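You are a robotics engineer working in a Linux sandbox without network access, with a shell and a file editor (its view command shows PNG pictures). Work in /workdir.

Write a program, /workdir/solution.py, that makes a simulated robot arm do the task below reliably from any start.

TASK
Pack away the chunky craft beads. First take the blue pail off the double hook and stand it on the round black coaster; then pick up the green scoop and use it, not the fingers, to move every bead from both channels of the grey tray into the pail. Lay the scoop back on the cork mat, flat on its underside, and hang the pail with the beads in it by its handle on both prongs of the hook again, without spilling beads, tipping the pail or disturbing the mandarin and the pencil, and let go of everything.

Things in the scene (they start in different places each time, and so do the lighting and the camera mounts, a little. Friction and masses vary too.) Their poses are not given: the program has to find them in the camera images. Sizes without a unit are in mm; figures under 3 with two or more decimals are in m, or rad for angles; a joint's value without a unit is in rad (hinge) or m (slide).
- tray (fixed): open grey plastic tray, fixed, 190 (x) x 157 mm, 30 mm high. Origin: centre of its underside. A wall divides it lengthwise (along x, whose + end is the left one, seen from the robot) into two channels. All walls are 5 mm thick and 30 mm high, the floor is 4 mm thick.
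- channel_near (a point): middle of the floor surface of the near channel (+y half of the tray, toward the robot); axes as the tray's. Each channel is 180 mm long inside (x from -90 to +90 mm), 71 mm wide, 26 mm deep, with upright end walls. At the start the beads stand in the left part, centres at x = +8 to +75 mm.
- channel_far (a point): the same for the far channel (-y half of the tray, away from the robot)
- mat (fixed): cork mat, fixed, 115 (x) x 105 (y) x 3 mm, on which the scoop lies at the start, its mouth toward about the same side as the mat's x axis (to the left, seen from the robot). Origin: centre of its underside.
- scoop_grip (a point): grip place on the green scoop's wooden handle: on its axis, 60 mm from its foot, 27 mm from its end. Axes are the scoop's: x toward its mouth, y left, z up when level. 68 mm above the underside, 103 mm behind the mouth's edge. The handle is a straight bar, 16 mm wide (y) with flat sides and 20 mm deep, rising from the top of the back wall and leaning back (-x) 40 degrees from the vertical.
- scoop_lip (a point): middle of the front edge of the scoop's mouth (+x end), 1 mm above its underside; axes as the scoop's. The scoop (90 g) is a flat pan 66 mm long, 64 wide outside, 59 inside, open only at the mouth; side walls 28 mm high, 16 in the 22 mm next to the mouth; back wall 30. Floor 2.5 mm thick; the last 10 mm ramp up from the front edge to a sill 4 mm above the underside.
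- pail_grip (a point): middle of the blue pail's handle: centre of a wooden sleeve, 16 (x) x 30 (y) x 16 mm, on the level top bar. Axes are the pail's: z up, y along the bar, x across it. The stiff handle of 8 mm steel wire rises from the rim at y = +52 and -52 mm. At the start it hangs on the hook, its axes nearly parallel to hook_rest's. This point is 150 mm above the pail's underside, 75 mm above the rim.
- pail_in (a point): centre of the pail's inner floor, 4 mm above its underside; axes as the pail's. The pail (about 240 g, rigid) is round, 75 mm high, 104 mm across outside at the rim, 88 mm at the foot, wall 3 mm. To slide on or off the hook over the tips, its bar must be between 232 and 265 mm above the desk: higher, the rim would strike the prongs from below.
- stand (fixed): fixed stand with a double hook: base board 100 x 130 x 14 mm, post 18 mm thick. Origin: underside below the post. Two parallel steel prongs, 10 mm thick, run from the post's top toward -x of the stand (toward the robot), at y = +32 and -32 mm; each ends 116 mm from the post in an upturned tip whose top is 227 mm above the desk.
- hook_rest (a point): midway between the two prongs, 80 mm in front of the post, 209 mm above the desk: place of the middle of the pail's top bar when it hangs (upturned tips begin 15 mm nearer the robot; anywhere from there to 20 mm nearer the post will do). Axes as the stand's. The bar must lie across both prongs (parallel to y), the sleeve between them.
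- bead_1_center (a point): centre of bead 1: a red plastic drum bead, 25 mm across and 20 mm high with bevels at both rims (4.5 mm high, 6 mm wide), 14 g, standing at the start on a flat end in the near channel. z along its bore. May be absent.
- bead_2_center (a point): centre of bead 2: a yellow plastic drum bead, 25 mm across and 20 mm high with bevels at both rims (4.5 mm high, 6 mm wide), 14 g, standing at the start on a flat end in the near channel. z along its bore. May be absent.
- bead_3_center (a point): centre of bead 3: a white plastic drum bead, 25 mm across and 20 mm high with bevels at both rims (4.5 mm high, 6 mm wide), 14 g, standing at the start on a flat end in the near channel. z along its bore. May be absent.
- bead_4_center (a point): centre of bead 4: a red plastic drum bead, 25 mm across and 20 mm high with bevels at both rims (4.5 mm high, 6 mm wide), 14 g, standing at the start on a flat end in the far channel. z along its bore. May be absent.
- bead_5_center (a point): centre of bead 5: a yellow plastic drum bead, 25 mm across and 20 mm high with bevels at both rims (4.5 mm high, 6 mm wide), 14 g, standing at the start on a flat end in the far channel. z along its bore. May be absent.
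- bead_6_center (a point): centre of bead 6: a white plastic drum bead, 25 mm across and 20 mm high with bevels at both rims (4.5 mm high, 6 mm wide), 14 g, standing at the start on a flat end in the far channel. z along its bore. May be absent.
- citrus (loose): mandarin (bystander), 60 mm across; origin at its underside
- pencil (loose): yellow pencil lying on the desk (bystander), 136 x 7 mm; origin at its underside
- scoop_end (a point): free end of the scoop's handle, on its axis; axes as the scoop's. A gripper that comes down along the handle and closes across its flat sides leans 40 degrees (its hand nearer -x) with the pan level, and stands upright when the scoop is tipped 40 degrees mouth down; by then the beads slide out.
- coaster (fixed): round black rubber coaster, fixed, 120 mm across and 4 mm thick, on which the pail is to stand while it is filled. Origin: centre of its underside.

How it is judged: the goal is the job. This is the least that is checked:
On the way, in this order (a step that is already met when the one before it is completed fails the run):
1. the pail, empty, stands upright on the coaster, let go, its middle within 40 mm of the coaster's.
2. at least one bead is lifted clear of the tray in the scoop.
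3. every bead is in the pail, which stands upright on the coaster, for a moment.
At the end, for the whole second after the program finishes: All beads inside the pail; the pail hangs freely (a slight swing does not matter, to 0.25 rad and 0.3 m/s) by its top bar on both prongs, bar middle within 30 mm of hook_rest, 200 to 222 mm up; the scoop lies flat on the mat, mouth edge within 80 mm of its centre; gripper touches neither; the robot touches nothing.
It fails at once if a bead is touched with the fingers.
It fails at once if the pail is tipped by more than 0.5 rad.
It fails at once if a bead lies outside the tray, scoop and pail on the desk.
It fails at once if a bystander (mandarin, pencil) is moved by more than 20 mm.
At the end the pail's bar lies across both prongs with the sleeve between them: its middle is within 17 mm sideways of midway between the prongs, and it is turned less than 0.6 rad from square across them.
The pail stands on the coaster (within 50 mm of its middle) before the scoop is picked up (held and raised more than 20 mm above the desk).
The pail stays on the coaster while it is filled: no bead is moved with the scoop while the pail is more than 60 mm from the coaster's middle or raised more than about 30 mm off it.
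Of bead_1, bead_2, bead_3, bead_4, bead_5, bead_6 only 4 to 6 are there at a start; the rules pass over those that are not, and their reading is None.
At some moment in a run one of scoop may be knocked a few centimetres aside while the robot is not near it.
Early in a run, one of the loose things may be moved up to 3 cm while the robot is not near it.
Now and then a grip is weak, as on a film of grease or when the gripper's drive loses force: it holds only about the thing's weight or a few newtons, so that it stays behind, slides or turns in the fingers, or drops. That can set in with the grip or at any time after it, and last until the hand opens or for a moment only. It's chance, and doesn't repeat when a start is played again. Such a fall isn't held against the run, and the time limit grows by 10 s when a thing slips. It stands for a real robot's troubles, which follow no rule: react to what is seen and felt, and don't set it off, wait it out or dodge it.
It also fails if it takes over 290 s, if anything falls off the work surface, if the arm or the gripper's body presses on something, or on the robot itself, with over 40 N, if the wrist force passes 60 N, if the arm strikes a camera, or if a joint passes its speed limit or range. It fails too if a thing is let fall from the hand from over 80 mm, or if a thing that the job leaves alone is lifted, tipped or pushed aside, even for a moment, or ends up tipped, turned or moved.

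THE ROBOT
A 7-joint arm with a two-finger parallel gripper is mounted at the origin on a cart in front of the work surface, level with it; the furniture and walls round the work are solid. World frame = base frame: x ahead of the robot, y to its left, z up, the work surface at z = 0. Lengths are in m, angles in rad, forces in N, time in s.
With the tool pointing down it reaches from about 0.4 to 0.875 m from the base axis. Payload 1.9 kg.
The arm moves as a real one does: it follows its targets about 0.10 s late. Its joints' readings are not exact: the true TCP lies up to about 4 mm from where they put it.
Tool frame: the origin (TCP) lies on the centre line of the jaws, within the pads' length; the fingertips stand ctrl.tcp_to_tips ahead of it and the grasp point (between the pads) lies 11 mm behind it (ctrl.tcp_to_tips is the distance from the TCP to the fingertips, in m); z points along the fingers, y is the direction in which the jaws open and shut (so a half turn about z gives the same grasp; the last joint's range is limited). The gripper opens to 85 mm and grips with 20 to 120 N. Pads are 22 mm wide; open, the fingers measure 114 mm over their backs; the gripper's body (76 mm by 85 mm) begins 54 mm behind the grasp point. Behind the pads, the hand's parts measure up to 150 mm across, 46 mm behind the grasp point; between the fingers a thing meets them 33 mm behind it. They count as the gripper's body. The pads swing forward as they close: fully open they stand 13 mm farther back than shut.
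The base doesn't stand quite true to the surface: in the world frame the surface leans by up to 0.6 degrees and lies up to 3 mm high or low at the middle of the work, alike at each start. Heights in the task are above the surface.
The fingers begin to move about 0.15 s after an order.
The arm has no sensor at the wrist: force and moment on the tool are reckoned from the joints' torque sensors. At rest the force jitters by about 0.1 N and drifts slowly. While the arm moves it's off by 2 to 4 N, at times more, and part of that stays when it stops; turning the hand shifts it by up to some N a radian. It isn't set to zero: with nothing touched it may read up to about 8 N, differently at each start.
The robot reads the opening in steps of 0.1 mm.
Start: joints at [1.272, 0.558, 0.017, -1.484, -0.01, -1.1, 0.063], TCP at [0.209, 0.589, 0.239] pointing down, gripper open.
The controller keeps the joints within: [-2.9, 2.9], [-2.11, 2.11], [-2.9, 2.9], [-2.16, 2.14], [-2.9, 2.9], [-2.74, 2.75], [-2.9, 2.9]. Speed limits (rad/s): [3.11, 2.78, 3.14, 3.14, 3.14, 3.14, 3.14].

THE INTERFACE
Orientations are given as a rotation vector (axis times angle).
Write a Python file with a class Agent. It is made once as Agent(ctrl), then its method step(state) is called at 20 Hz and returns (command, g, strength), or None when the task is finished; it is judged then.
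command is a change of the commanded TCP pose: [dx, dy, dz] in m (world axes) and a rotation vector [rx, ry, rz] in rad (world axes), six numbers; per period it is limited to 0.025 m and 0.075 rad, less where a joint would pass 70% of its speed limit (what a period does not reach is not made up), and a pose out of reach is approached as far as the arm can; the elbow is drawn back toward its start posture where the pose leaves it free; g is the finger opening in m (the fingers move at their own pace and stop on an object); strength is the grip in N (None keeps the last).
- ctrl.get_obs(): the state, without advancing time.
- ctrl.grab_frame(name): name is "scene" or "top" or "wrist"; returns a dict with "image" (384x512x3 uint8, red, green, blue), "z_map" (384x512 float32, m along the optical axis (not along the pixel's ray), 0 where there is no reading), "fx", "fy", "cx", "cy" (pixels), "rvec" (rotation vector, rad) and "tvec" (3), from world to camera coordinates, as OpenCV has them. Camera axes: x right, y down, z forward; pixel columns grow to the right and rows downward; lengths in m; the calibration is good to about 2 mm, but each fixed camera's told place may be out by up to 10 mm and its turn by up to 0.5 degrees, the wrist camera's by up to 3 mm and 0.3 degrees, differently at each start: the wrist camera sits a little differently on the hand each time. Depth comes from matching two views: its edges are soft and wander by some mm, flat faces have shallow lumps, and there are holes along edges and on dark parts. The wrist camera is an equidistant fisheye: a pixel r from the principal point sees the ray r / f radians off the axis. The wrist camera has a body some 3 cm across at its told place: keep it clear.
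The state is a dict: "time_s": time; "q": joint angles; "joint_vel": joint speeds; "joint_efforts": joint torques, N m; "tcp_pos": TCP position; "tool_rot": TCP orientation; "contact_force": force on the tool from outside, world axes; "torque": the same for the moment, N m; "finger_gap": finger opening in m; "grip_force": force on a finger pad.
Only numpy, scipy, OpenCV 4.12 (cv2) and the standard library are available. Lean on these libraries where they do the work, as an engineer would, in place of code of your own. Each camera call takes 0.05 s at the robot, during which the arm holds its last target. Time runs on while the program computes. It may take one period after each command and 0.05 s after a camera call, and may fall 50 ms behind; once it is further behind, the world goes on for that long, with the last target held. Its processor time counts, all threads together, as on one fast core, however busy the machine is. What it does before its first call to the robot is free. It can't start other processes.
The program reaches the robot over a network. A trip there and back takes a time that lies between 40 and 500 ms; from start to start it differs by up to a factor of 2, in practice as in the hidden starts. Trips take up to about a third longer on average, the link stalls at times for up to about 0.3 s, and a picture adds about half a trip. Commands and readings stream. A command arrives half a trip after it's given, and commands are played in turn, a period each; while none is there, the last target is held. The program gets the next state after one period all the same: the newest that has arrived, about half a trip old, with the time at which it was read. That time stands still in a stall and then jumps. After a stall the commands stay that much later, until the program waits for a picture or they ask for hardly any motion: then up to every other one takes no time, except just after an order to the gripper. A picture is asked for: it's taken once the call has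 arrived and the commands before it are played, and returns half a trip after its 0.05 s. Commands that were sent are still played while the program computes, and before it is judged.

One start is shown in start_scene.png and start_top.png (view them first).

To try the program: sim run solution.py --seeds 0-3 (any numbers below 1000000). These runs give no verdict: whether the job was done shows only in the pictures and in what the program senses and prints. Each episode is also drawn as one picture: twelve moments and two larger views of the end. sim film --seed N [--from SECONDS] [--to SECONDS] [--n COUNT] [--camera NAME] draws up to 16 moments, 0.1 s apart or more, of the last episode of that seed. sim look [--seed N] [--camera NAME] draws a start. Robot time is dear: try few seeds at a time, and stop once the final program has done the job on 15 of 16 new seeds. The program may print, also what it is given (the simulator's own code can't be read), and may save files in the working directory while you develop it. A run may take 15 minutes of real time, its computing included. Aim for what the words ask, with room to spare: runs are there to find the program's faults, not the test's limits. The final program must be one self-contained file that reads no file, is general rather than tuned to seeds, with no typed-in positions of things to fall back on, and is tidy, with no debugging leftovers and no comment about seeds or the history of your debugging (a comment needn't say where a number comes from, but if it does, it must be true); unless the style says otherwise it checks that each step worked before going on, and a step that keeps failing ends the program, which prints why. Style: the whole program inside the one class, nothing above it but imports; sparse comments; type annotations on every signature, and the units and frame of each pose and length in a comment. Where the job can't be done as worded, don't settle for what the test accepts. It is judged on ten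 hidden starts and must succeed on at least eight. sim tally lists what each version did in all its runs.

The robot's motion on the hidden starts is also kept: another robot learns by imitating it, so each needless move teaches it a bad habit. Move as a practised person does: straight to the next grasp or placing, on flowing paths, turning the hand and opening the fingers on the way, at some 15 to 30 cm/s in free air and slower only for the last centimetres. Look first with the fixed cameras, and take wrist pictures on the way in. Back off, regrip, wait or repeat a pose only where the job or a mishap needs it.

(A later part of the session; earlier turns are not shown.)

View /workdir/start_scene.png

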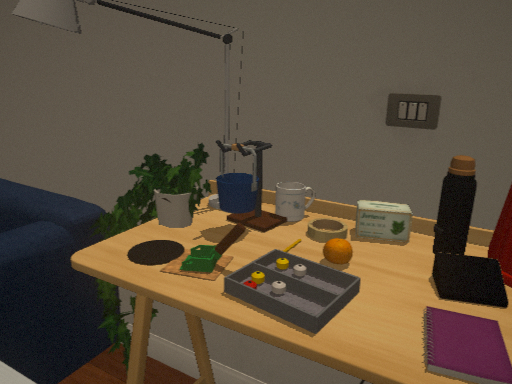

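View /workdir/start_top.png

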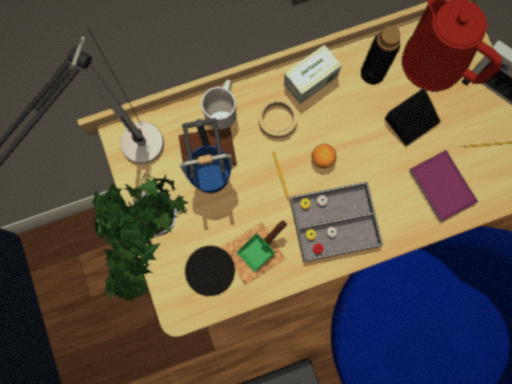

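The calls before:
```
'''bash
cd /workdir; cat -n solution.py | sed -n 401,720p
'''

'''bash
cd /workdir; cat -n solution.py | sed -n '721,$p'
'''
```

```text
   401	    def desk_level(view: SimpleNamespace, place: np.ndarray) -> float:
   402	        """World z (m) of the desk around a pose."""
   403	        points = view.points[view.solid & view.warm]
   404	        away = np.linalg.norm(points[:, :2] - place[:2, 3], axis=1)
   405	        heights = points[(away > 0.075) & (away < 0.13) & (np.abs(points[:, 2]) < 0.012), 2]
   406	        return float(np.median(heights)) if len(heights) > 100 else float(place[2, 3])
   407	
   408	    def fit_pail(self, view: SimpleNamespace, guess: np.ndarray, leeway: Sequence[float],
   409	                 gain_leeway: float = 0.0) -> SimpleNamespace:
   410	        inner = self.local(guess, view.points)
   411	        about = (np.hypot(inner[..., 0], inner[..., 1]) < 0.11) & (np.abs(inner[..., 2] + 0.1) < 0.1)
   412	        body = view.blue & self.grown(view.blue & view.solid & about, 6)
   413	        bail = view.points[view.solid & about & ~view.blue & (inner[..., 2] > -0.03)]
   414	        bail = bail[self.bail_distance(self.local(guess, bail)) < 0.006]
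   415	        rays = self.border(view, body, view.warm & ~self.hand_pixels(view))
   416	        rays = rays[self.outline_distance(view, self.pail_shape, guess, rays) > -0.012]
   417	        points = np.vstack([self.thinned(view.points[body & view.solid & about], 170),
   418	                            self.thinned(bail, 130)])
   419	        return self.fit(view, self.pail_shape, guess, points, rays, leeway, gain_leeway)
   420	
   421	    def find_pail(self, view: SimpleNamespace) -> SimpleNamespace:
   422	        """The pail, hanging or standing near where it was last."""
   423	        body = view.blue & view.solid & (view.points[..., 2] > 0) & (view.points[..., 2] < 0.2)
   424	        body &= np.linalg.norm(view.points[..., :2] - self.pail[:2, 3], axis=-1) < 0.2
   425	        if body.sum() < 300:
   426	            return SimpleNamespace(pose=self.pail, gain=1.0, quality=0.0)
   427	        points = view.points[body]
   428	        centre = np.percentile(points[:, :2], (2, 98), axis=0).mean(0)
   429	        guess = self.pose((*centre, np.percentile(points[:, 2], 99) + 0.075), self.yaw_of(self.pail))
   430	        guess = self.fit(view, self.pail_shape, guess, points, np.empty((0, 2)),
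   431	                         (0.03, 0.03, 0.005, 0.02, 0.02, 0)).pose
   432	        inner = self.local(guess, view.points)
   433	        top = inner[view.solid & (np.hypot(inner[..., 0], inner[..., 1]) < 0.06)
   434	                    & (np.abs(inner[..., 2]) < 0.02)]
   435	        spread = 0.7 if guess[2, 3] > 0.19 else np.pi / 2  # on the hook, prongs cross the bar
   436	        turns = [self.pose(yaw=yaw) for yaw in np.arange(-spread, spread, 0.03)]
   437	
   438	        def sharpness(turn: np.ndarray) -> float:
   439	            x, y, _ = self.local(turn, top).T
   440	            bar = np.histogram(x, np.arange(-0.009, 0.01, 0.001), weights=np.abs(y))[0]
   441	            return float(np.convolve(bar, np.hanning(9)).max())
   442	
   443	        guess = guess @ max(turns, key=sharpness)
   444	        if not -2.45 < self.yaw_of(guess) < 0.7:  # of its two like yaws, the one the hand can take
   445	            guess = guess @ self.pose(yaw=np.pi)
   446	        return self.fit_pail(view, guess, (0.01, 0.01, 0.01, 0.05, 0.05, 0.2),
   447	                             0.02 if self.hook is None else 0.0)
   448	
   449	    def find_hook(self, view: SimpleNamespace) -> SimpleNamespace:
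   450	        """The prongs on which the pail hangs."""
   451	        guess = self.pose(self.pail[:3, 3], self.yaw_of(self.pail))
   452	        inner = self.local(guess, view.points)
   453	        points = view.points[view.solid & (np.abs(inner - (0.025, 0, 0)) < (0.08, 0.06, 0.025)).all(-1)]
   454	        points = points[self.bail_distance(self.local(self.pail, points)) > 0.005]
   455	        fits = []
   456	        for along in (0, -0.02, 0.015):  # the pail may hang off the middle
   457	            fits.append(self.fit(view, self.hook_shape, guess @ self.pose((along, 0, 0)), points,
   458	                                 np.empty((0, 2)), (0.02, 0.02, 0.01, 0, 0, 0.2)))
   459	            if fits[-1].quality > 0.95:
   460	                break
   461	        return max(fits, key=lambda fit: fit.quality)
   462	
   463	    def find_coaster(self, view: SimpleNamespace) -> SimpleNamespace:
   464	        away = np.linalg.norm(view.points - self.coaster[:3, 3], axis=-1)
   465	        middle, around = view.solid & (away < 0.035), view.solid & (np.abs(away - 0.1) < 0.02)
   466	        if min(middle.sum(), around.sum()) < 50:
   467	            return SimpleNamespace(pose=self.coaster, gain=1.0, quality=0.0)
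   468	        red = view.image[..., 0]
   469	        dark = red < 0.8 * np.median(red[middle]) + 0.2 * np.median(red[around])
   470	        rays = self.border(view, dark & ~self.grown(view.green, 2), ~dark)
   471	        guess = self.coaster
   472	        for margin in (0.025, 0.005):
   473	            rays = rays[np.abs(self.outline_distance(view, self.coaster_shape, guess, rays)) < margin]
   474	            found = self.fit(view, self.coaster_shape, guess, self.thinned(view.points[middle], 30),
   475	                             rays, (0.03, 0.03, 0.01, 0, 0, 0))
   476	            guess = found.pose
   477	        found.quality *= min(len(rays) / 150, 1)
   478	        return found
   479	
   480	    def fit_scoop(self, view: SimpleNamespace, guess: np.ndarray,
   481	                  leeway: Sequence[float]) -> SimpleNamespace:
   482	        middle = self.world(guess, (-0.033, 0, 0.01))
   483	        reach = np.linalg.norm(view.points - middle, axis=-1)
   484	        about = view.solid & (reach < 0.12)
   485	        pan = view.green & self.grown(view.green & view.solid & (reach < 0.07), 4)
   486	        wood = view.points[about & view.warm & ~self.hand_pixels(view)]
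   487	        inner = self.local(guess, wood)
   488	        wood = wood[(self.handle_distance(inner) < 0.008) & (inner[:, 2] > 0.035)]
   489	        # Where something nearer covers the pan, its border is not the pan's outline
   490	        known = (pan & (view.depth > 0)).astype(np.float32)
   491	        pan_depth = cv2.blur(view.depth * known, (15, 15)) / (cv2.blur(known, (15, 15)) + 1e-3)
   492	        cover = self.grown(~pan & (view.depth > 0) & (view.depth < pan_depth - 0.007), 4)
   493	        rays = self.border(view, pan, ~(pan | cover | self.hand_pixels(view)))
   494	        points = np.vstack([self.thinned(view.points[pan & about], 230), self.thinned(wood, 70)])
   495	        return self.fit(view, self.scoop_shape, guess, points, rays, leeway)
   496	
   497	    def find_scoop(self, view: SimpleNamespace, in_hand: bool = False) -> SimpleNamespace:
   498	        """The scoop near where it was last: loose in any attitude, or slid and turned in the hand."""
   499	        green = view.green & view.solid & (view.points[..., 2] > -0.02)
   500	        green &= np.linalg.norm(view.points - self.scoop[:3, 3], axis=-1) < 0.25
   501	        _, labels, stats, _ = cv2.connectedComponentsWithStats(self.grown(green, 1).astype(np.uint8))
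   502	        patches = [green & (labels == i) for i in np.flatnonzero(stats[:, cv2.CC_STAT_AREA] > 300) if i]
   503	        if not patches:
   504	            return SimpleNamespace(pose=self.scoop, gain=1.0, quality=0.0)
   505	        # Leaves are a yellower green than the scoop
   506	        pan = max(patches, key=lambda patch: np.median(np.log(view.image[patch]) @ (-2, 1, 1)))
   507	        around = np.linalg.norm(view.points[green] - view.points[pan].mean(0), axis=1) < 0.06
   508	        points = self.thinned(view.points[green][around], 150)
   509	        middle = points.mean(0)
   510	        redness = view.image[..., 0] / view.image[..., 1]
   511	        brown = view.solid & view.warm & (redness > 1.25) & (redness < 2.3) & (view.points[..., 2] > 0.012)
   512	        brown &= np.linalg.norm(view.points - middle, axis=-1) < 0.12
   513	        wood = self.thinned(view.points[brown & self.largest(self.grown(brown, 2))], 100)
   514	
   515	        def misfit(pose: np.ndarray) -> float:
   516	            eye = self.local(pose, view.eye[:3, 3])
   517	            off_pan = np.abs(self.scoop_shape.distance(self.local(pose, points), eye))
   518	            off_handle = np.abs(self.handle_distance(self.local(pose, wood)))
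   519	            unlikely = 0.0006 * self.angle_between(pose, self.scoop)
   520	            return float(np.minimum(np.r_[off_pan, off_handle], 0.015).mean()) + unlikely
   521	
   522	        centred = self.pose((0.037, 0, -0.008))
   523	        if in_hand:  # the pads leave it free only to slide and turn in their own plane
   524	            x, _, z = self.local(self.scoop, middle)
   525	            guess = min((self.scoop @ self.pose((x, 0, z), pitch=turn) @ centred
   526	                         for turn in np.arange(-1.0, 1.05, 0.1)), key=misfit)
   527	            return self.fit_scoop(view, guess, self.HELD_LEEWAY)
   528	        leeway, fits = (0.02, 0.02, 0.02, 0.15, 0.15, 0.3), []
   529	        if misfit(self.scoop) < 0.004:
   530	            found = self.fit_scoop(view, self.scoop, leeway)
   531	            if found.quality > 0.9:
   532	                return found
   533	        guesses = [self.pose(middle, yaw, pitch) @ centred
   534	                   for pitch in (0, 0.5, -0.5) for yaw in np.arange(-np.pi, np.pi, 0.26)]
   535	        if len(wood) > 30:  # any roll about the handle as it is seen
   536	            axis = np.linalg.svd(wood - wood.mean(0), full_matrices=False)[2][0]
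   537	            axis *= np.sign((middle - wood.mean(0)) @ axis)
   538	            sight = wood.mean(0) - view.eye[:3, 3]
   539	            grip = wood.mean(0) + 0.007 * sight / np.linalg.norm(sight)
   540	            grip += axis * (np.min((wood - grip) @ axis) + 0.025)
   541	            along = self.from_rotvec(grip, Rotation.align_vectors([axis], [(0, 0, 1)])[0].as_rotvec())
   542	            guesses += [along @ self.pose(yaw=roll) @ np.linalg.inv(self.scoop_grip)
   543	                        for roll in np.arange(0, 2 * np.pi, 0.2)]
   544	        for guess in sorted(guesses, key=misfit)[:3]:
   545	            fits.append(self.fit_scoop(view, self.fit_scoop(view, guess, leeway).pose, leeway))
   546	            if fits[-1].quality > 0.88:
   547	                break
   548	        return max(fits, key=lambda fit: fit.quality)
   549	
   550	    def find_tray(self, view: SimpleNamespace) -> SimpleNamespace:
   551	        hidden = self.hand_pixels(view) | self.grown(view.green, 4)
   552	        guess = self.tray
   553	        x, y, z = np.moveaxis(self.local(guess, view.points), -1, 0)
   554	        beyond = np.maximum(np.abs(x) - 0.095, np.abs(y) - 0.0785)
   555	        low = view.solid & ~hidden & (np.abs(z) < 0.015)
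   556	        inside, around = low & (beyond < -0.015), low & (beyond > 0.015) & (beyond < 0.05)
   557	        if min(inside.sum(), around.sum()) < 200:
   558	            return SimpleNamespace(pose=guess, gain=1.0, quality=0.0)
   559	        warmth = np.log(view.image[..., 0] / view.image[..., 2])
   560	        grey = warmth < (np.median(warmth[inside]) + np.median(warmth[around])) / 2
   561	        rays = self.border(view, grey & ~hidden & ~view.blue, ~grey)
   562	        for margin in (0.015, 0.004):
   563	            x, y, z = np.moveaxis(self.local(guess, view.points), -1, 0)
   564	            floor = (np.abs(x) < 0.08) & (np.abs(np.abs(y) - self.CHANNEL_Y) < 0.025)
   565	            floor &= view.solid & grey & ~hidden & (np.abs(z - self.TRAY_FLOOR) < margin * 0.7)
   566	            rays = rays[np.abs(self.outline_distance(view, self.tray_shape, guess, rays)) < margin]
   567	            found = self.fit(view, self.tray_shape, guess, view.points[floor], rays,
   568	                             (0.02, 0.02, 0.02, 0.005, 0.005, 0.1), 0.02)
   569	            guess = found.pose
   570	        return found
   571	
   572	    @staticmethod
   573	    def bead_centres(points: np.ndarray) -> np.ndarray:
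   574	        """Centres (x, y in m) of the beads that the points, seen from above, belong to."""
   575	        cell, size = 0.001, 220
   576	        plan = np.zeros((size, size), np.uint8)
   577	        plan[tuple((points[:, :2] / cell + size / 2).astype(int).T)] = 1
   578	        plan = cv2.morphologyEx(plan, cv2.MORPH_CLOSE, np.ones((4, 4), np.uint8))
   579	        disc = cv2.circle(np.zeros((23, 23), np.float32), (11, 11), 11, 1, -1)
   580	        centres = []
   581	        while True:
   582	            _, cover, _, (col, row) = cv2.minMaxLoc(cv2.filter2D(plan, cv2.CV_32F, disc / disc.sum()))
   583	            if cover < 0.33:
   584	                return (np.reshape(centres, (-1, 2)) - size / 2) * cell
   585	            centres.append((row, col))
   586	            cv2.circle(plan, (col, row), 14, 0, -1)
   587	
   588	    def beads_in_tray(self, view: SimpleNamespace) -> np.ndarray:
   589	        """Bead centres (x, y in m, tray frame)."""
   590	        inner = self.local(self.tray, view.points[view.solid & ~self.grown(view.green, 3)])
   591	        x, y, z = inner.T
   592	        inside = (np.abs(x) < 0.085) & (np.abs(np.abs(y) - self.CHANNEL_Y) < 0.0305)
   593	        return self.bead_centres(inner[inside & (z > 0.015) & (z < 0.034)])
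   594	
   595	    def beads_in_scoop(self, view: SimpleNamespace) -> int:
   596	        inner = self.local(self.scoop, view.points[view.solid & ~view.green])
   597	        x, y, z = inner.T
   598	        inside = (x > -0.06) & (x < 0.005) & (np.abs(y) < 0.029) & (z > 0.008) & (z < 0.05)
   599	        inner = inner[inside]
   600	        return len(self.bead_centres(inner[self.handle_distance(inner) > 0.004]))
   601	
   602	    # ---------------------------------------------------------------- motion
   603	    # A leg is a pose for here() and the speed (m/s) at which to go there.
   604	
   605	    def tcp(self) -> np.ndarray:
   606	        return self.from_rotvec(self.state["tcp_pos"], self.state["tool_rot"])
   607	
   608	    def in_tool(self) -> np.ndarray:
   609	        return np.eye(4) if self.held is None else self.held
   610	
   611	    def here(self) -> np.ndarray:
   612	        """Commanded pose of the thing in the hand, or of the TCP if the hand is empty."""
   613	        return self.target @ self.in_tool()
   614	
   615	    def command(self, target: np.ndarray) -> tuple[np.ndarray, float, float]:
   616	        turn = Rotation.from_matrix(target[:3, :3] @ self.target[:3, :3].T).as_rotvec()
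   617	        change = np.r_[target[:3, 3] - self.target[:3, 3], turn]
   618	        self.target = target
   619	        return change, self.gap, self.strength
   620	
   621	    def wait(self, seconds: float, until: Callable[[], bool] = lambda: False) -> Generator:
   622	        for _ in range(round(seconds / self.PERIOD)):
   623	            if until():
   624	                return
   625	            yield self.command(self.target)
   626	
   627	    def trip(self, end: np.ndarray, speed: float,
   628	             control: Optional[np.ndarray] = None) -> list[tuple[np.ndarray, float]]:
   629	        """Legs for the departure and then a parabola that is drawn toward the control point (m).
   630	
   631	        By default it arches over the lower end. The hand turns evenly, and never through the
   632	        heading that lies beyond the last joint's range.
   633	        """
   634	        legs, self.departure = self.departure, []
   635	        start = legs[-1][0] if legs else self.here()
   636	        if control is None:
   637	            low, high = sorted((start[:3, 3], end[:3, 3]), key=lambda point: point[2])
   638	            control = np.r_[0.75 * low[:2] + 0.25 * high[:2], high[2] + 0.005]
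   639	        upright = (self.pose(roll=np.pi) @ self.in_tool())[:3, :3]
   640	        turns = Rotation.from_matrix([start[:3, :3] @ upright.T, end[:3, :3] @ upright.T]).as_rotvec()
   641	        for share in np.linspace(0, 1, 13)[1:]:
   642	            rest = 1 - share
   643	            pose = self.from_rotvec(
   644	                rest ** 2 * start[:3, 3] + 2 * share * rest * control + share ** 2 * end[:3, 3],
   645	                rest * turns[0] + share * turns[1])
   646	            pose[:3, :3] = pose[:3, :3] @ upright
   647	            legs.append((pose, speed))
   648	        return legs
   649	
   650	    def plan(self, legs: Iterable[tuple[np.ndarray, float]]) -> np.ndarray:
   651	        """TCP poses, one a period, along the legs, with corners, start and stop smoothed."""
   652	        to_tool = np.linalg.inv(self.in_tool())
   653	        poses, times = [self.here()], [0.0]
   654	        for pose, speed in legs:
   655	            length = max(np.linalg.norm((pose - poses[-1])[:3, 3]),
   656	                         np.linalg.norm(((pose - poses[-1]) @ to_tool)[:3, 3]))
   657	            turn = self.angle_between(pose, poses[-1])
   658	            times.append(times[-1] + max(length / speed, turn / self.TURN_RATE, 1e-3))
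   659	            poses.append(pose)
   660	        poses = np.array(poses)
   661	        window = np.hanning(10)[1:-1]
   662	        ticks = np.arange(2 - len(window), np.ceil(times[-1] / self.PERIOD) + len(window))
   663	        ticks = np.clip(ticks * self.PERIOD, 0, times[-1])
   664	        turns = Slerp(times, Rotation.from_matrix(poses[:, :3, :3]))(ticks).as_matrix()
   665	        track = [*turns.reshape(-1, 9).T, *(np.interp(ticks, times, x) for x in poses[:, :3, 3].T)]
   666	        track = np.transpose([np.convolve(row, window / window.sum(), "valid") for row in track])
   667	        path = np.tile(np.eye(4), (len(track), 1, 1))
   668	        path[:, :3, :3] = Rotation.from_matrix(track[:, :9].reshape(-1, 3, 3)).as_matrix()
   669	        path[:, :3, 3] = track[:, 9:]
   670	        return path @ to_tool
   671	
   672	    def move(self, legs: Iterable[tuple[np.ndarray, float]], limit: float = 15.0) -> Generator:
   673	        """Follows the legs. If the force jumps by limit (N), gives way and returns False."""
   674	        recent: deque[np.ndarray] = deque(maxlen=10)
   675	        for target in self.plan(legs):
   676	            if self.held is not None and not (self.firm() or self.holding() and self.carry_on()):
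   677	                raise self.Mishap
   678	            force = self.state["contact_force"]
   679	            recent.append(force)
   680	            push = np.linalg.norm(force - self.free_force)
   681	            self.settling -= 1
   682	            jump = min(push, np.linalg.norm(force - recent[0]))
   683	            if push > 36 or (self.settling < 0 and (jump > limit or push > 27)):
   684	                yield from self.give_way()
   685	                return False
   686	            yield self.command(target)
   687	        return True
   688	
   689	    def give_way(self) -> Generator:
   690	        """Takes the target back to where the hand really is, and a little off what it met."""
   691	        push = self.state["contact_force"] - self.free_force
   692	        start, end = self.target, self.shifted(self.tcp(), 0.002 * push / np.linalg.norm(push))
   693	        turn = Rotation.from_matrix(start[:3, :3].T @ end[:3, :3]).as_rotvec()
   694	        shift = self.local(start, end[:3, 3])
   695	        steps = int(max(np.linalg.norm(shift) / 0.014, np.linalg.norm(turn) / 0.05)) + 1
   696	        for share in np.arange(1, steps + 1) / steps:
   697	            yield self.command(start @ self.from_rotvec(share * shift, share * turn))
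   698	
   699	    def travel(self, legs: Iterable[tuple[np.ndarray, float]]) -> Generator:
   700	        """A move that should meet nothing."""
   701	        if not (yield from self.move(legs, 18.0)):
   702	            raise self.Failure("the arm met something on its way") if self.held is None else self.Mishap
   703	
   704	    def glance(self) -> Generator:
   705	        """Returns a wrist picture, with the TCP pose at which it was taken."""
   706	        view = self.look("wrist")
   707	        view.tcp = view.eye @ self.tool_in_camera
   708	        if (np.linalg.norm((view.tcp - self.target)[:3, 3]) > 0.012
   709	                or self.angle_between(view.tcp, self.target) > 0.05):
   710	            # The controller cut a command short, so the sum of the commands no longer holds
   711	            yield from self.wait(0.6)
   712	            self.target = self.tcp()
   713	        self.free_force = self.state["contact_force"]
   714	        return view
   715	
   716	    def holding(self) -> bool:
   717	        return 0.011 < self.state["finger_gap"] < 0.029
   718	
   719	    def firm(self) -> bool:
   720	        return self.holding() and self.state["grip_force"] > 0.7 * self.strength
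```

```text
   721	
   722	    def take(self, thing: np.ndarray, grasp: np.ndarray, carry_on: Callable[[], bool]) -> Generator:
   723	        """Comes in along the fingers and closes on the thing."""
   724	        goal = thing @ grasp
   725	        if (yield from self.move([(goal @ self.pose((0, 0, -0.055)), self.CARRY),
   726	                                  (goal @ self.pose((0, 0, -0.015)), self.LIFT), (goal, 0.07)])):
   727	            self.gap = 0.0
   728	            yield from self.wait(1.3, self.firm)
   729	        if not self.firm():
   730	            yield from self.let_go()
   731	            raise self.Mishap
   732	        self.held, self.taken_at, self.carry_on = np.linalg.inv(grasp), thing, carry_on
   733	        self.settling = 14
   734	
   735	    def carried(self) -> float:
   736	        """How far (m) the thing has been taken across the desk since it was gripped."""
   737	        return float(np.linalg.norm((self.here() - self.taken_at)[:2, 3]))
   738	
   739	    def put(self, legs: list[tuple[np.ndarray, float]]) -> Generator:
   740	        """Sets the thing down at the last leg's pose and lets go."""
   741	        if not (yield from self.move(legs, 12.0)):
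   742	            if np.linalg.norm((self.here() - legs[-1][0])[:3, 3]) > 0.01:
   743	                raise self.Mishap
   744	        yield from self.let_go()
   745	
   746	    def let_go(self) -> Generator:
   747	        self.held, self.gap, self.strength = None, self.OPEN, self.GRIP
   748	        yield from self.wait(1.5, lambda: self.state["finger_gap"] > 0.02)
   749	        self.departure = [(self.target @ self.pose((0, 0, -0.055)), 0.18)]
   750	
   751	    # ---------------------------------------------------------------- the job
   752	
   753	    def run(self) -> Generator:
   754	        self.survey()
   755	        # The scoop comes from the tray's side, so the pail's bar is to stand across that heading
   756	        self.heading = float(np.arctan2(*(self.coaster - self.tray)[1::-1, 3]))
   757	        for _ in range(self.TRIES):
   758	            yield from self.shift_pail(self.pail_is_on_coaster, self.stand_pail)
   759	            self.follow_pail((yield from self.visit_scoop()))
   760	            if self.pail_is_on_coaster():
   761	                break
   762	        else:
   763	            raise self.Failure("the pail does not stand on the coaster")
   764	        yield from self.fill_pail()
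   765	        yield from self.return_scoop()
   766	        view = yield from self.visit_pail()
   767	        if self.spot_scoop(view) and not self.scoop_is_on_mat():
   768	            yield from self.return_scoop()
   769	            yield from self.visit_pail()
   770	        for _ in range(self.TRIES):
   771	            yield from self.shift_pail(self.pail_is_on_hook, self.hook_pail, seen=True)
   772	            view = yield from self.visit_pail()
   773	            if self.pail_is_on_hook():
   774	                break
   775	        else:
   776	            raise self.Failure("the pail does not hang on both prongs")
   777	        if not (self.spot_scoop(view) and self.scoop_is_on_mat()):
   778	            for _ in range(self.TRIES):
   779	                yield from self.visit_scoop()
   780	                if self.scoop_is_on_mat():
   781	                    break
   782	                yield from self.return_scoop(seen=True)
   783	            else:
   784	                raise self.Failure("the scoop does not stay on the mat")
   785	        print("Done.")
   786	
   787	    # ---------------------------------------------------------------- the pail
   788	
   789	    def visit_pail(self) -> Generator:
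   790	        """Goes above the pail and finds it; returns the picture."""
   791	        for _ in range(self.TRIES):
   792	            hover = self.shifted(self.pose(self.pail[:3, 3], self.yaw_of(self.pail)) @ self.pail_grasp,
   793	                                 (0, 0, 0.092))
   794	            control = None
   795	            if self.hook is None:  # swing in close to the base, clear of what stands on the desk
   796	                control = np.r_[hover[:2, 3] * 0.4 / np.hypot(*hover[:2, 3]), hover[2, 3]]
   797	            yield from self.travel(self.trip(hover, self.FAST, control))
   798	            view = yield from self.glance()
   799	            found = self.find_pail(view)
   800	            if found.quality < 0.7 or self.tilt_of(found.pose) > 0.3:
   801	                yield from self.wait(0.5)  # it may still be rocking
   802	                continue
   803	            shift, self.pail = (found.pose - self.pail)[:3, 3], found.pose
   804	            if self.hook is None:
   805	                self.align_with_wrist(view, found.gain, shift)
   806	            if np.hypot(*shift[:2]) < 0.05 and np.abs(shift[2]) < 0.03:
   807	                return view
   808	        raise self.Failure("the pail is not to be seen upright")
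   809	
   810	    def align_with_wrist(self, view: SimpleNamespace, gain: float, shift: np.ndarray) -> None:
   811	        """Finds the hook, and takes the top camera's error out of the survey.
   812	
   813	        That error shows at the coaster or, failing that, in the pail's shift (m).
   814	        """
   815	        self.correct_depth(view, gain)
   816	        found = self.find_hook(view)
   817	        if found.quality < 0.6:
   818	            raise self.Failure("the hook is not to be seen")
   819	        self.hook = found.pose
   820	        found = self.find_coaster(view)
   821	        if found.quality > 0.8:
   822	            shift = (found.pose - self.coaster)[:3, 3]
   823	        self.tray, self.mat, self.coaster, self.scoop = (
   824	            self.shifted(pose, (*shift[:2], 0))
   825	            for pose in (self.tray, self.mat, self.coaster, self.scoop))
   826	
   827	    def check_held_pail(self) -> Generator:
   828	        """Measures how the pail sits in the hand; returns the picture."""
   829	        view = yield from self.glance()
   830	        found = self.fit_pail(view, view.tcp @ self.held, (0.005, 0.01, 0.02, 0.1, 0.02, 0.02))
   831	        if not self.holding():
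   832	            raise self.Mishap
   833	        if found.quality > 0.6:
   834	            self.held = np.linalg.inv(view.tcp) @ found.pose
   835	        return view
   836	
   837	    def pail_is_over_prongs(self) -> bool:
   838	        x, y, z = self.local(self.hook, self.here()[:3, 3])
   839	        return x > self.HOOK_CLEAR + 0.01 and abs(y) < 0.06 and z > -0.04
   840	
   841	    def lift_pail(self) -> None:
   842	        """Plans the departure with the pail, off the hook or up from the desk."""
   843	        pail = self.here()
   844	        if self.pail_is_over_prongs():
   845	            rise = self.hook[2, 3] + self.HOOK_LIFT - pail[2, 3]
   846	            self.departure = [(self.shifted(pail, (0, 0, rise)), 0.12),
   847	                              (self.hook @ self.pose((self.HOOK_CLEAR, 0, self.HOOK_LIFT)), self.LIFT)]
   848	        else:
   849	            self.departure = [(self.shifted(pail, (0, 0, max(0.19 - pail[2, 3], 0))), self.LIFT)]
   850	
   851	    def shift_pail(self, arrived: Callable[[], bool], place: Callable[[], Generator],
   852	                   seen: bool = False) -> Generator:
   853	        """Takes the pail from wherever it is and places it. seen: the hand is above it already."""
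   854	        for _ in range(self.TRIES + 2):
   855	            try:
   856	                if self.held is None:
   857	                    if not seen:
   858	                        yield from self.visit_pail()
   859	                    seen = False
   860	                    if arrived():
   861	                        return
   862	                    yield from self.take(self.pail, self.pail_grasp, lambda: self.carried() > 0.03)
   863	                else:
   864	                    yield from self.check_held_pail()
   865	                self.lift_pail()
   866	                yield from place()
   867	                return
   868	            except self.Mishap:
   869	                yield from self.recover_pail()
   870	        raise self.Failure("the pail could not be put in its place")
   871	
   872	    def recover_pail(self) -> Generator:
   873	        """After a mishap, puts a weakly held pail back; opens the hand if the pail is gone."""
   874	        print("The pail slipped or met something.")
   875	        if self.held is None or self.firm():
   876	            return
   877	        self.carry_on = lambda: True
   878	        if self.holding() and self.carried() <= 0.03:
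   879	            back = self.taken_at
   880	            with suppress(self.Mishap):
   881	                yield from self.move([(self.shifted(back, (0, 0, 0.012)), self.LIFT),
   882	                                      (self.shifted(back, (0, 0, 0.003)), self.NEAR)], 12.0)
   883	        elif self.holding():
   884	            return
   885	        self.pail = self.tcp() @ self.held
   886	        yield from self.let_go()
   887	
   888	    def pail_is_on_coaster(self) -> bool:
   889	        x, y, z = self.local(self.coaster, self.pail[:3, 3])
   890	        askew = np.sin(self.yaw_of(self.pail) - self.heading)
   891	        return (np.hypot(x, y) < 0.028 and z < 0.17 and abs(askew) < 0.3
   892	                and self.tilt_of(self.pail) < 0.1)
   893	
   894	    def pail_is_on_hook(self) -> bool:
   895	        relative = np.linalg.inv(self.hook) @ self.pail
   896	        return (np.abs(relative[:3, 3]) < (0.02, 0.013, 0.012)).all() and abs(self.yaw_of(relative)) < 0.3
   897	
   898	    def stand_pail(self) -> Generator:
   899	        stand = self.pose((*self.coaster[:2, 3], self.COASTER_TOP - self.PAIL_FOOT),
   900	                          self.heading - np.pi)
   901	        control = self.world(self.hook, (-0.135, 0, 0.01)) if self.pail_is_over_prongs() else None
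   902	        yield from self.travel(self.trip(self.shifted(stand, (0, 0, 0.04)), self.CARRY, control))
   903	        view = yield from self.check_held_pail()
   904	        self.spot_scoop(view)
   905	        # Make room if the scoop has been knocked toward the coaster
   906	        gaps = stand[:2, 3] - self.world(self.scoop, self.pan_rim)[:, :2]
   907	        gap = min(gaps, key=np.linalg.norm)
   908	        aside = gap / np.linalg.norm(gap) * np.clip(0.054 - np.linalg.norm(gap), 0, 0.02)
   909	        stand = self.shifted(stand, (*aside, self.desk_level(view, self.coaster)))
   910	        yield from self.put([(self.shifted(stand, (0, 0, 0.009)), self.NEAR),
   911	                             (self.shifted(stand, (0, 0, 0.004)), self.TOUCH)])
   912	        self.pail = stand
   913	
   914	    def hook_pail(self) -> Generator:
   915	        def bar_at(x: float, z: float) -> np.ndarray:  # m, hook frame
   916	            return self.hook @ self.pose((x, 0, z))
   917	
   918	        control = None if self.pail_is_over_prongs() else self.world(self.hook, (-0.145, 0, 0.02))
   919	        yield from self.travel(self.trip(bar_at(-0.09, self.HOOK_LIFT), self.CARRY, control))
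   920	        yield from self.check_held_pail()
   921	        over = self.HOOK_LIFT + (0 if self.firm() else 0.008)  # a weakly held pail sinks
   922	        yield from self.put([(bar_at(-0.05, over), self.LIFT), (bar_at(-0.012, over), self.LIFT),
   923	                             (bar_at(0.001, 0.03), self.LIFT),
   924	                             (bar_at(0.001, 0.008), self.NEAR), (bar_at(0.001, 0.003), self.TOUCH)])
   925	        self.pail = self.hook
   926	
   927	    def follow_pail(self, view: SimpleNamespace) -> None:
   928	        """Notices if the standing pail is not where it was put."""
   929	        found = self.fit_pail(view, self.pail, (0.02, 0.02, 0.005, 0.03, 0.03, 0))
   930	        if found.quality > 0.8 and np.linalg.norm((found.pose - self.pail)[:2, 3]) > 0.008:
   931	            self.pail = found.pose
   932	
   933	    # ---------------------------------------------------------------- taking and laying the scoop
   934	
   935	    def choose_grasp(self) -> Optional[np.ndarray]:
   936	        """TCP pose in the scoop's frame, as nearly along the handle as the arm can get."""
   937	        def within_reach(tool: np.ndarray, lean: float) -> bool:
   938	            twist = self.yaw_of(tool @ self.pose(roll=np.pi)) - np.arctan2(tool[1, 3], tool[0, 3])
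   939	            return tool[2, 2] < -np.cos(lean) and abs(twist) < 2.62
   940	
   941	        def fingers_are_clear(tool: np.ndarray) -> bool:
   942	            x, y, z = self.local(tool, self.clutter).T
   943	            return np.sum((np.abs(x) < 0.014) & (np.abs(y) < 0.036) & (z < 0.01) & (z > -0.05)) < 20
   944	
   945	        options = itertools.product((0, np.pi, np.pi / 2, -np.pi / 2), np.arange(-15, 16) * 0.1,
   946	                                    (0, 0.006, 0.012))
   947	        for faces, turn, shy in sorted(options, key=lambda o: abs(o[0]) + abs(o[1]) + 20 * o[2]):
   948	            grasp = self.scoop_grip @ self.pose(yaw=faces, pitch=turn) @ self.pose((0, 0, 0.008 - shy))
   949	            tool = self.scoop @ grasp
   950	            if (within_reach(tool, 0.95) and within_reach(self.mat @ grasp, 1.1)
   951	                    and fingers_are_clear(tool)):
   952	                return grasp
   953	        return None
   954	
   955	    def scoop_approach(self) -> np.ndarray:
   956	        """TCP pose for grasping the scoop; failing that, one that points at it."""
   957	        grasp = self.choose_grasp()
   958	        if grasp is not None:
   959	            return self.scoop @ grasp
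   960	        middle = self.world(self.scoop, (-0.05, 0, 0.02))
   961	        return self.pose((*middle[:2], 0.09), self.heading, roll=np.pi)
   962	
   963	    def spot_scoop(self, view: SimpleNamespace) -> bool:
   964	        """Finds the loose scoop. If it is only glimpsed, notes where to look at it from above."""
   965	        found = self.find_scoop(view)
   966	        if found.quality > 0.8:
   967	            self.scoop = found.pose
   968	            points = view.points[view.solid & ~view.green & ~self.hand_pixels(view)]
   969	            inner = self.local(self.scoop, points)
   970	            self.clutter = points[np.abs(self.handle_distance(inner) - 0.035) < 0.028]
   971	        elif found.quality > 0.3 and np.linalg.norm((found.pose - self.scoop)[:2, 3]) < 0.12:
   972	            middle = self.world(found.pose, (-0.033, 0, 0.01))
   973	            self.scoop = self.pose(middle, self.heading, 0.5) @ self.pose((0.033, 0, -0.01))
   974	        return found.quality > 0.8
   975	
   976	    def scoop_is_on_mat(self) -> bool:
   977	        pan = self.local(self.mat, self.world(self.scoop, self.pan_rim))
   978	        return (np.abs(pan[:, :2]) < (0.0605, 0.0555)).all() and self.tilt_of(self.scoop) < 0.15
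   979	
   980	    def visit_scoop(self) -> Generator:
   981	        """Goes to a little short of the scoop's handle and finds the scoop; returns the picture."""
< truncated lines 262-278 >
...   def take_scoop(self) -> Generator:
   999	        def about_to_pour() -> bool:
  1000	            return self.load > 0 and np.linalg.norm((self.here() - self.pail)[:2, 3]) < 0.07
  1001	
  1002	        grasp = self.choose_grasp()
  1003	        if grasp is None:
  1004	            raise self.Failure("the scoop lies so that its handle cannot be gripped")
  1005	        yield from self.take(self.scoop, grasp, about_to_pour)
  1006	        self.lift_scoop()
  1007	        if not self.scoop_sits_well():
  1008	            raise self.Mishap
  1009	
  1010	    def is_in_pail(self, scoop: np.ndarray) -> bool:
  1011	        x, y, z = self.local(self.pail, scoop[:3, 3])
  1012	        return np.hypot(x, y) < 0.052 and z < 0
  1013	
  1014	    def lift_scoop(self) -> None:
  1015	        """Plans the departure with the scoop, up from where it is or out of the pail."""
  1016	        scoop = self.here()
  1017	        if self.is_in_pail(scoop):
  1018	            self.departure = [(self.lip_at_pail(-0.025, 0.018, 0.7), self.CARRY),
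  1019	                              (self.lip_at_pail(-0.075, 0.02, 0.45), self.FAST)]
  1020	            if scoop[2, 3] < self.pail[2, 3] + self.PAIL_RIM - 0.02:  # it has fallen in
  1021	                self.departure[:0] = [(self.shifted(scoop, (0, 0, 0.018)), 0.06),
  1022	                                      (self.lip_at_pail(-0.01, -0.008, self.POUR), 0.06)]
  1023	        else:
  1024	            rise = max(0.048 - self.world(scoop, self.scoop_corners)[:, 2].min(), 0)
  1025	            self.departure = [(self.shifted(scoop, (0, 0, rise)), self.LIFT)]
  1026	
  1027	    def scoop_sits_well(self) -> bool:
  1028	        grasp = np.linalg.inv(self.held)
  1029	        return (self.firm() and self.angle_between(grasp, self.scoop_grasp) < 0.15
  1030	                and np.linalg.norm((grasp - self.scoop_grasp)[:3, 3]) < 0.012)
  1031	
  1032	    def measure_held_scoop(self, view: SimpleNamespace, slack: float = 0.0) -> bool:
  1033	        """Updates the scoop's load and, if it moved more than slack (m), its pose in the hand."""
  1034	        self.scoop = view.tcp @ self.held
  1035	        found = self.fit_scoop(view, self.scoop, self.HELD_LEEWAY)
  1036	        if found.quality < 0.88:
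  1037	            found = max(found, self.find_scoop(view, in_hand=True), key=lambda fit: fit.quality)
  1038	        if found.quality < 0.8:
  1039	            return False
  1040	        moved = self.world(found.pose - self.scoop, self.pan_rim)
  1041	        if np.linalg.norm(moved, axis=1).max() > slack:
  1042	            self.scoop, self.held = found.pose, np.linalg.inv(view.tcp) @ found.pose
  1043	        self.load = self.beads_in_scoop(view)
  1044	        return True
  1045	
  1046	    def check_held_scoop(self, view: SimpleNamespace, slack: float = 0.0) -> None:
  1047	        if not (self.measure_held_scoop(view, slack) and self.scoop_sits_well()):
  1048	            raise self.Mishap
  1049	
  1050	    def recover_scoop(self) -> Generator:
  1051	        """After a mishap, leaves the scoop sitting well in the hand, or lying to be taken anew."""
  1052	        print("The scoop slipped or met something.")
  1053	        self.unsure = self.beads is not None
  1054	        if self.held is None:
  1055	            return
  1056	        if self.firm():
  1057	            if self.measure_held_scoop((yield from self.glance())) and self.scoop_sits_well():
  1058	                self.lift_scoop()
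  1059	                return
  1060	        with suppress(self.Mishap):
  1061	            if self.holding():
  1062	                yield from self.ground_scoop()
  1063	        scoop = self.tcp() @ self.held
  1064	        self.scoop = self.pose((*scoop[:2, 3], self.MAT_TOP), self.yaw_of(scoop))
  1065	        yield from self.let_go()
  1066	
  1067	    def ground_scoop(self) -> Generator:
  1068	        """Lays a badly held scoop flat at once: where it was taken, in a channel or on the mat."""
  1069	        self.carry_on, self.departure = lambda: True, []
  1070	        scoop = self.here()
  1071	        meant = self.target @ np.linalg.inv(self.scoop_grasp)
  1072	        x, y, _ = self.local(self.tray, meant[:3, 3])
  1073	        low = self.local(self.tray, scoop[:3, 3])[2] < 0.03
  1074	        if (-0.03 < x < 0.1 and abs(abs(y) - self.CHANNEL_Y) < 0.008
  1075	                and abs(self.yaw_of(scoop) - self.yaw_of(self.tray)) < 0.06):
  1076	            x = np.clip(x, -0.004, 0.082) if low or self.load else -0.004
  1077	            rest, direct = self.lip_in_tray(x, np.sign(y), 0.002, 0), low
  1078	        elif not self.firm() and self.carried() < 0.03:
  1079	            rest, direct = self.shifted(self.taken_at, (0, 0, 0.002)), True
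  1080	        else:
  1081	            rest, direct = self.mat @ self.pose((0.02, 0, self.MAT_TOP + 0.002)), False
  1082	            self.lift_scoop()
  1083	        # The hand leans only so far; what is left, the loosely held scoop turns as it touches down
  1084	        hand = rest @ np.linalg.inv(self.held)
  1085	        pinch = self.world(hand, (0, 0, -0.011))
  1086	        lean = np.arctan2(hand[:3, 2] @ rest[:3, 0], -hand[2, 2])
  1087	        pivot = self.pose(pinch, self.yaw_of(rest))
  1088	        goal = pivot @ self.pose(pitch=lean - np.clip(lean, -0.3, 0.9)) @ np.linalg.inv(pivot) @ rest
  1089	        legs = []
  1090	        if not direct:
  1091	            lowest = self.world(scoop, self.scoop_corners)[:, 2].min()
  1092	            droop = max(self.world(self.target, (0, 0, -0.011))[2] - lowest - pinch[2] + rest[2, 3], 0)
  1093	            above = self.shifted(goal, 0.5 * droop * rest[:3, 0] + (0, 0, droop + 0.02))
  1094	            legs = self.trip(above, self.CARRY)
  1095	        if self.angle_between(goal, rest) > 0.1:
  1096	            yield from self.move(legs, 20.0)
  1097	            legs, self.strength = [], 20.0
  1098	        yield from self.move(legs + [(goal, self.NEAR)], 20.0)
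  1099	
  1100	    def return_scoop(self, seen: bool = False) -> Generator:
  1101	        """Lays the scoop in the middle of the mat. seen: the hand is at its handle already."""
  1102	        for _ in range(self.TRIES + 2):
  1103	            try:
  1104	                lying = self.held is None
  1105	                if lying:
  1106	                    if not seen:
  1107	                        yield from self.visit_scoop()
  1108	                    seen = False
  1109	                    if self.scoop_is_on_mat():
  1110	                        return
  1111	                    yield from self.take_scoop()
  1112	                rest = self.mat @ self.pose((0.033, 0, self.MAT_TOP + 0.003))
  1113	                above = self.shifted(rest, (0, 0, 0.007))
  1114	                if lying and np.linalg.norm((self.scoop - rest)[:3, 3]) < 0.1 and self.scoop[2, 3] < 0.02:
  1115	                    level = self.pose((*self.scoop[:2, 3], above[2, 3]), self.yaw_of(self.scoop))
  1116	                    self.departure, legs = [], [(level, 0.05), (above, self.NEAR)]
  1117	                else:
  1118	                    legs = self.trip(self.shifted(rest, (0, 0, 0.02)), self.CARRY) + [(above, self.NEAR)]
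  1119	                yield from self.put(legs + [(rest, self.TOUCH)])
  1120	                self.scoop = rest
  1121	                return
  1122	            except self.Mishap:
  1123	                yield from self.recover_scoop()
  1124	        raise self.Failure("the scoop could not be laid on the mat")
  1125	
  1126	    # ---------------------------------------------------------------- the beads
  1127	
  1128	    def lip_in_tray(self, x: float, side: float, z: float, pitch: float) -> np.ndarray:
  1129	        """Scoop pose with the lip at x (m, tray frame), z (m) above the floor of one channel."""
  1130	        return self.tray @ self.pose((x, side * self.CHANNEL_Y, self.TRAY_FLOOR + z), pitch=pitch)
  1131	
  1132	    def lip_at_pail(self, x: float, z: float, pitch: float) -> np.ndarray:
  1133	        """Scoop pose with the lip x (m) past the pail's axis and z (m) above its rim."""
  1134	        across_bar = self.yaw_of(self.pail) + np.pi
  1135	        rim = self.pose(self.world(self.pail, (0, 0, self.PAIL_RIM)), across_bar)
  1136	        return rim @ self.pose((x, 0, z), pitch=pitch)
  1137	
  1138	    def fill_pail(self) -> Generator:
  1139	        """Begins with the hand at the scoop's handle, and ends with the last pour."""
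  1140	        for attempt in range(3 * self.TRIES):
  1141	            try:
  1142	                if self.held is None:
  1143	                    if attempt:
  1144	                        yield from self.visit_scoop()
  1145	                    yield from self.take_scoop()
  1146	                if self.load and self.is_in_pail(self.here()):
  1147	                    yield from self.tip_out([])
  1148	                elif self.load:
  1149	                    yield from self.cradle(self.here())
  1150	                else:
  1151	                    yield from self.inspect_tray()
  1152	                    if len(self.beads):
  1153	                        yield from self.sweep()
  1154	                if self.load and not self.is_in_pail(self.here()):
  1155	                    yield from self.pour()
  1156	                if not (self.load or self.unsure or self.beads is None or len(self.beads)):
  1157	                    return
  1158	            except self.Mishap:
  1159	                yield from self.recover_scoop()
  1160	        raise self.Failure("not all beads could be moved to the pail")
  1161	
  1162	    def next_side(self) -> float:
  1163	        return 1.0 if self.beads is None or (self.beads[:, 1] > 0).any() else -1.0
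  1164	
  1165	    def inspect_tray(self) -> Generator:
  1166	        """Holds the scoop over the channel to be swept, and finds tray, scoop and beads.
  1167	
  1168	        There the scoop hides the back of that channel; for the whole tray it keeps farther back.
  1169	        """
  1170	        whole = self.unsure or (self.beads is not None and (self.beads[:, 0] < 0).any())
  1171	        x, pitch = (-0.095, 0.4) if whole else (self.ENTRY, 0.22)
  1172	        yield from self.travel(self.trip(self.lip_in_tray(x, self.next_side(), 0.045, pitch), self.FAST))
  1173	        view = yield from self.glance()
  1174	        found = self.find_tray(view)
  1175	        if found.quality > 0.8:
  1176	            self.tray = found.pose
  1177	            self.correct_depth(view, found.gain)
  1178	        self.check_held_scoop(view)
  1179	        if found.quality <= 0.8:
  1180	            raise self.Failure("the tray is not to be seen")
  1181	        self.beads, self.unsure = self.beads_in_tray(view), False
  1182	
  1183	    def sweep(self) -> Generator:
  1184	        """Dips in behind the beads of one channel and drives the lip under them at the end wall."""
  1185	        side = self.next_side()
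  1186	        in_channel = self.beads[:, 1] * side > 0
  1187	        entry = float(np.clip(self.beads[in_channel, 0].min() - 0.02, -0.072, self.ENTRY))
  1188	
  1189	        def lip(x: float, z: float) -> np.ndarray:
  1190	            # Steep enough for heel and handle to clear the wall behind
  1191	            pitch = np.interp(x, (-0.072, -0.06, -0.045, -0.025, self.ENTRY, 0.02),
  1192	                              (1.1, 0.83, 0.62, 0.45, 0.22, 0.04))
  1193	            return self.lip_in_tray(x, side, z, pitch)
  1194	
  1195	        legs = [(lip(entry, 0.036), self.CARRY), (lip(entry, 0.008), self.NEAR)]
  1196	        legs += [(lip(x, 0.0025), 0.06) for x in np.arange(entry + 0.004, 0.01, 0.015)]
  1197	        legs += [(lip(0.02, 0.0015), 0.08), (lip(0.045, 0.0003), 0.07),
  1198	                 (lip(0.065, 0.0003), 0.05), (lip(self.CHANNEL_END - 0.0015, 0.0003), self.TOUCH)]
  1199	        for nudge in (0.0015, -0.0015, 0):
  1200	            if (yield from self.move(legs, 22.0)):
  1201	                break
  1202	            x = self.local(self.tray, self.here()[:3, 3])[0]
  1203	            if x < 0.02:
  1204	                raise self.Mishap
  1205	            if x > self.CHANNEL_END - 0.005:
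  1206	                break
  1207	            # Beads wedged across the channel: ease off and push again a little to one side
  1208	            aside = self.pose((0, nudge, 0))
  1209	            legs = [(lip(x - 0.006, 0.001) @ aside, 0.05), (legs[-1][0] @ aside, self.TOUCH)]
  1210	        yield from self.cradle(self.here())
  1211	        if self.load >= in_channel.sum():
  1212	            self.beads = self.beads[~in_channel]
  1213	
  1214	    def cradle(self, scoop: np.ndarray) -> Generator:
  1215	        """Tips the scoop back with its lip still at the wall, lifts it and counts its load."""
  1216	        def raised(x: float, z: float, pitch: float) -> np.ndarray:  # m from where the lip is now
  1217	            return self.pose(scoop[:3, 3], self.yaw_of(scoop)) @ self.pose((x, 0, z), pitch=pitch)
  1218	
  1219	        self.departure = []
  1220	        level = max(0.003, -0.066 * scoop[2, 0])  # the heel must not go down
  1221	        yield from self.travel([
  1222	            (raised(0, level, 0), 0.04), (raised(-0.002, level + 0.016, self.CRADLE), 0.08),
  1223	            (raised(-0.004, max(0.054 - scoop[2, 3], level + 0.02), self.CRADLE), self.LIFT)])
  1224	        view = yield from self.glance()
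  1225	        self.check_held_scoop(view)
  1226	        self.follow_pail(view)
  1227	        if not self.pail_is_on_coaster():
  1228	            raise self.Failure("the pail no longer stands on the coaster")
  1229	
  1230	    def pour(self) -> Generator:
  1231	        """Passes the pan under the bar and tips it out low in the pail."""
  1232	        control = self.lip_at_pail(-0.15, 0.028, 0)[:3, 3]
  1233	        legs = self.trip(self.lip_at_pail(-0.075, 0.028, self.CRADLE), self.CARRY, control)
  1234	        yield from self.tip_out(legs + [(self.lip_at_pail(-0.04, 0.027, -0.18), 0.16),
  1235	                                        (self.lip_at_pail(-0.022, 0.018, 0.0), 0.15),
  1236	                                        (self.lip_at_pail(-0.018, 0.008, 0.3), 0.15)])
  1237	
  1238	    def tip_out(self, legs: list[tuple[np.ndarray, float]]) -> Generator:
  1239	        """Follows the legs on into the pouring pose and sees that the scoop is empty."""
  1240	        yield from self.travel(legs + [(self.lip_at_pail(-0.015, -0.008, self.POUR), 0.15)])
  1241	        for look in range(3):
  1242	            if look == 2:  # a bead is stuck, and not just on its way out
  1243	                yield from self.travel([(self.lip_at_pail(-0.021, -0.008, self.POUR + 0.12), 0.15)])
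  1244	            self.check_held_scoop((yield from self.glance()), slack=0.004)  # the bar hides much
  1245	            if not self.load:
  1246	                break
  1247	        self.lift_scoop()
```

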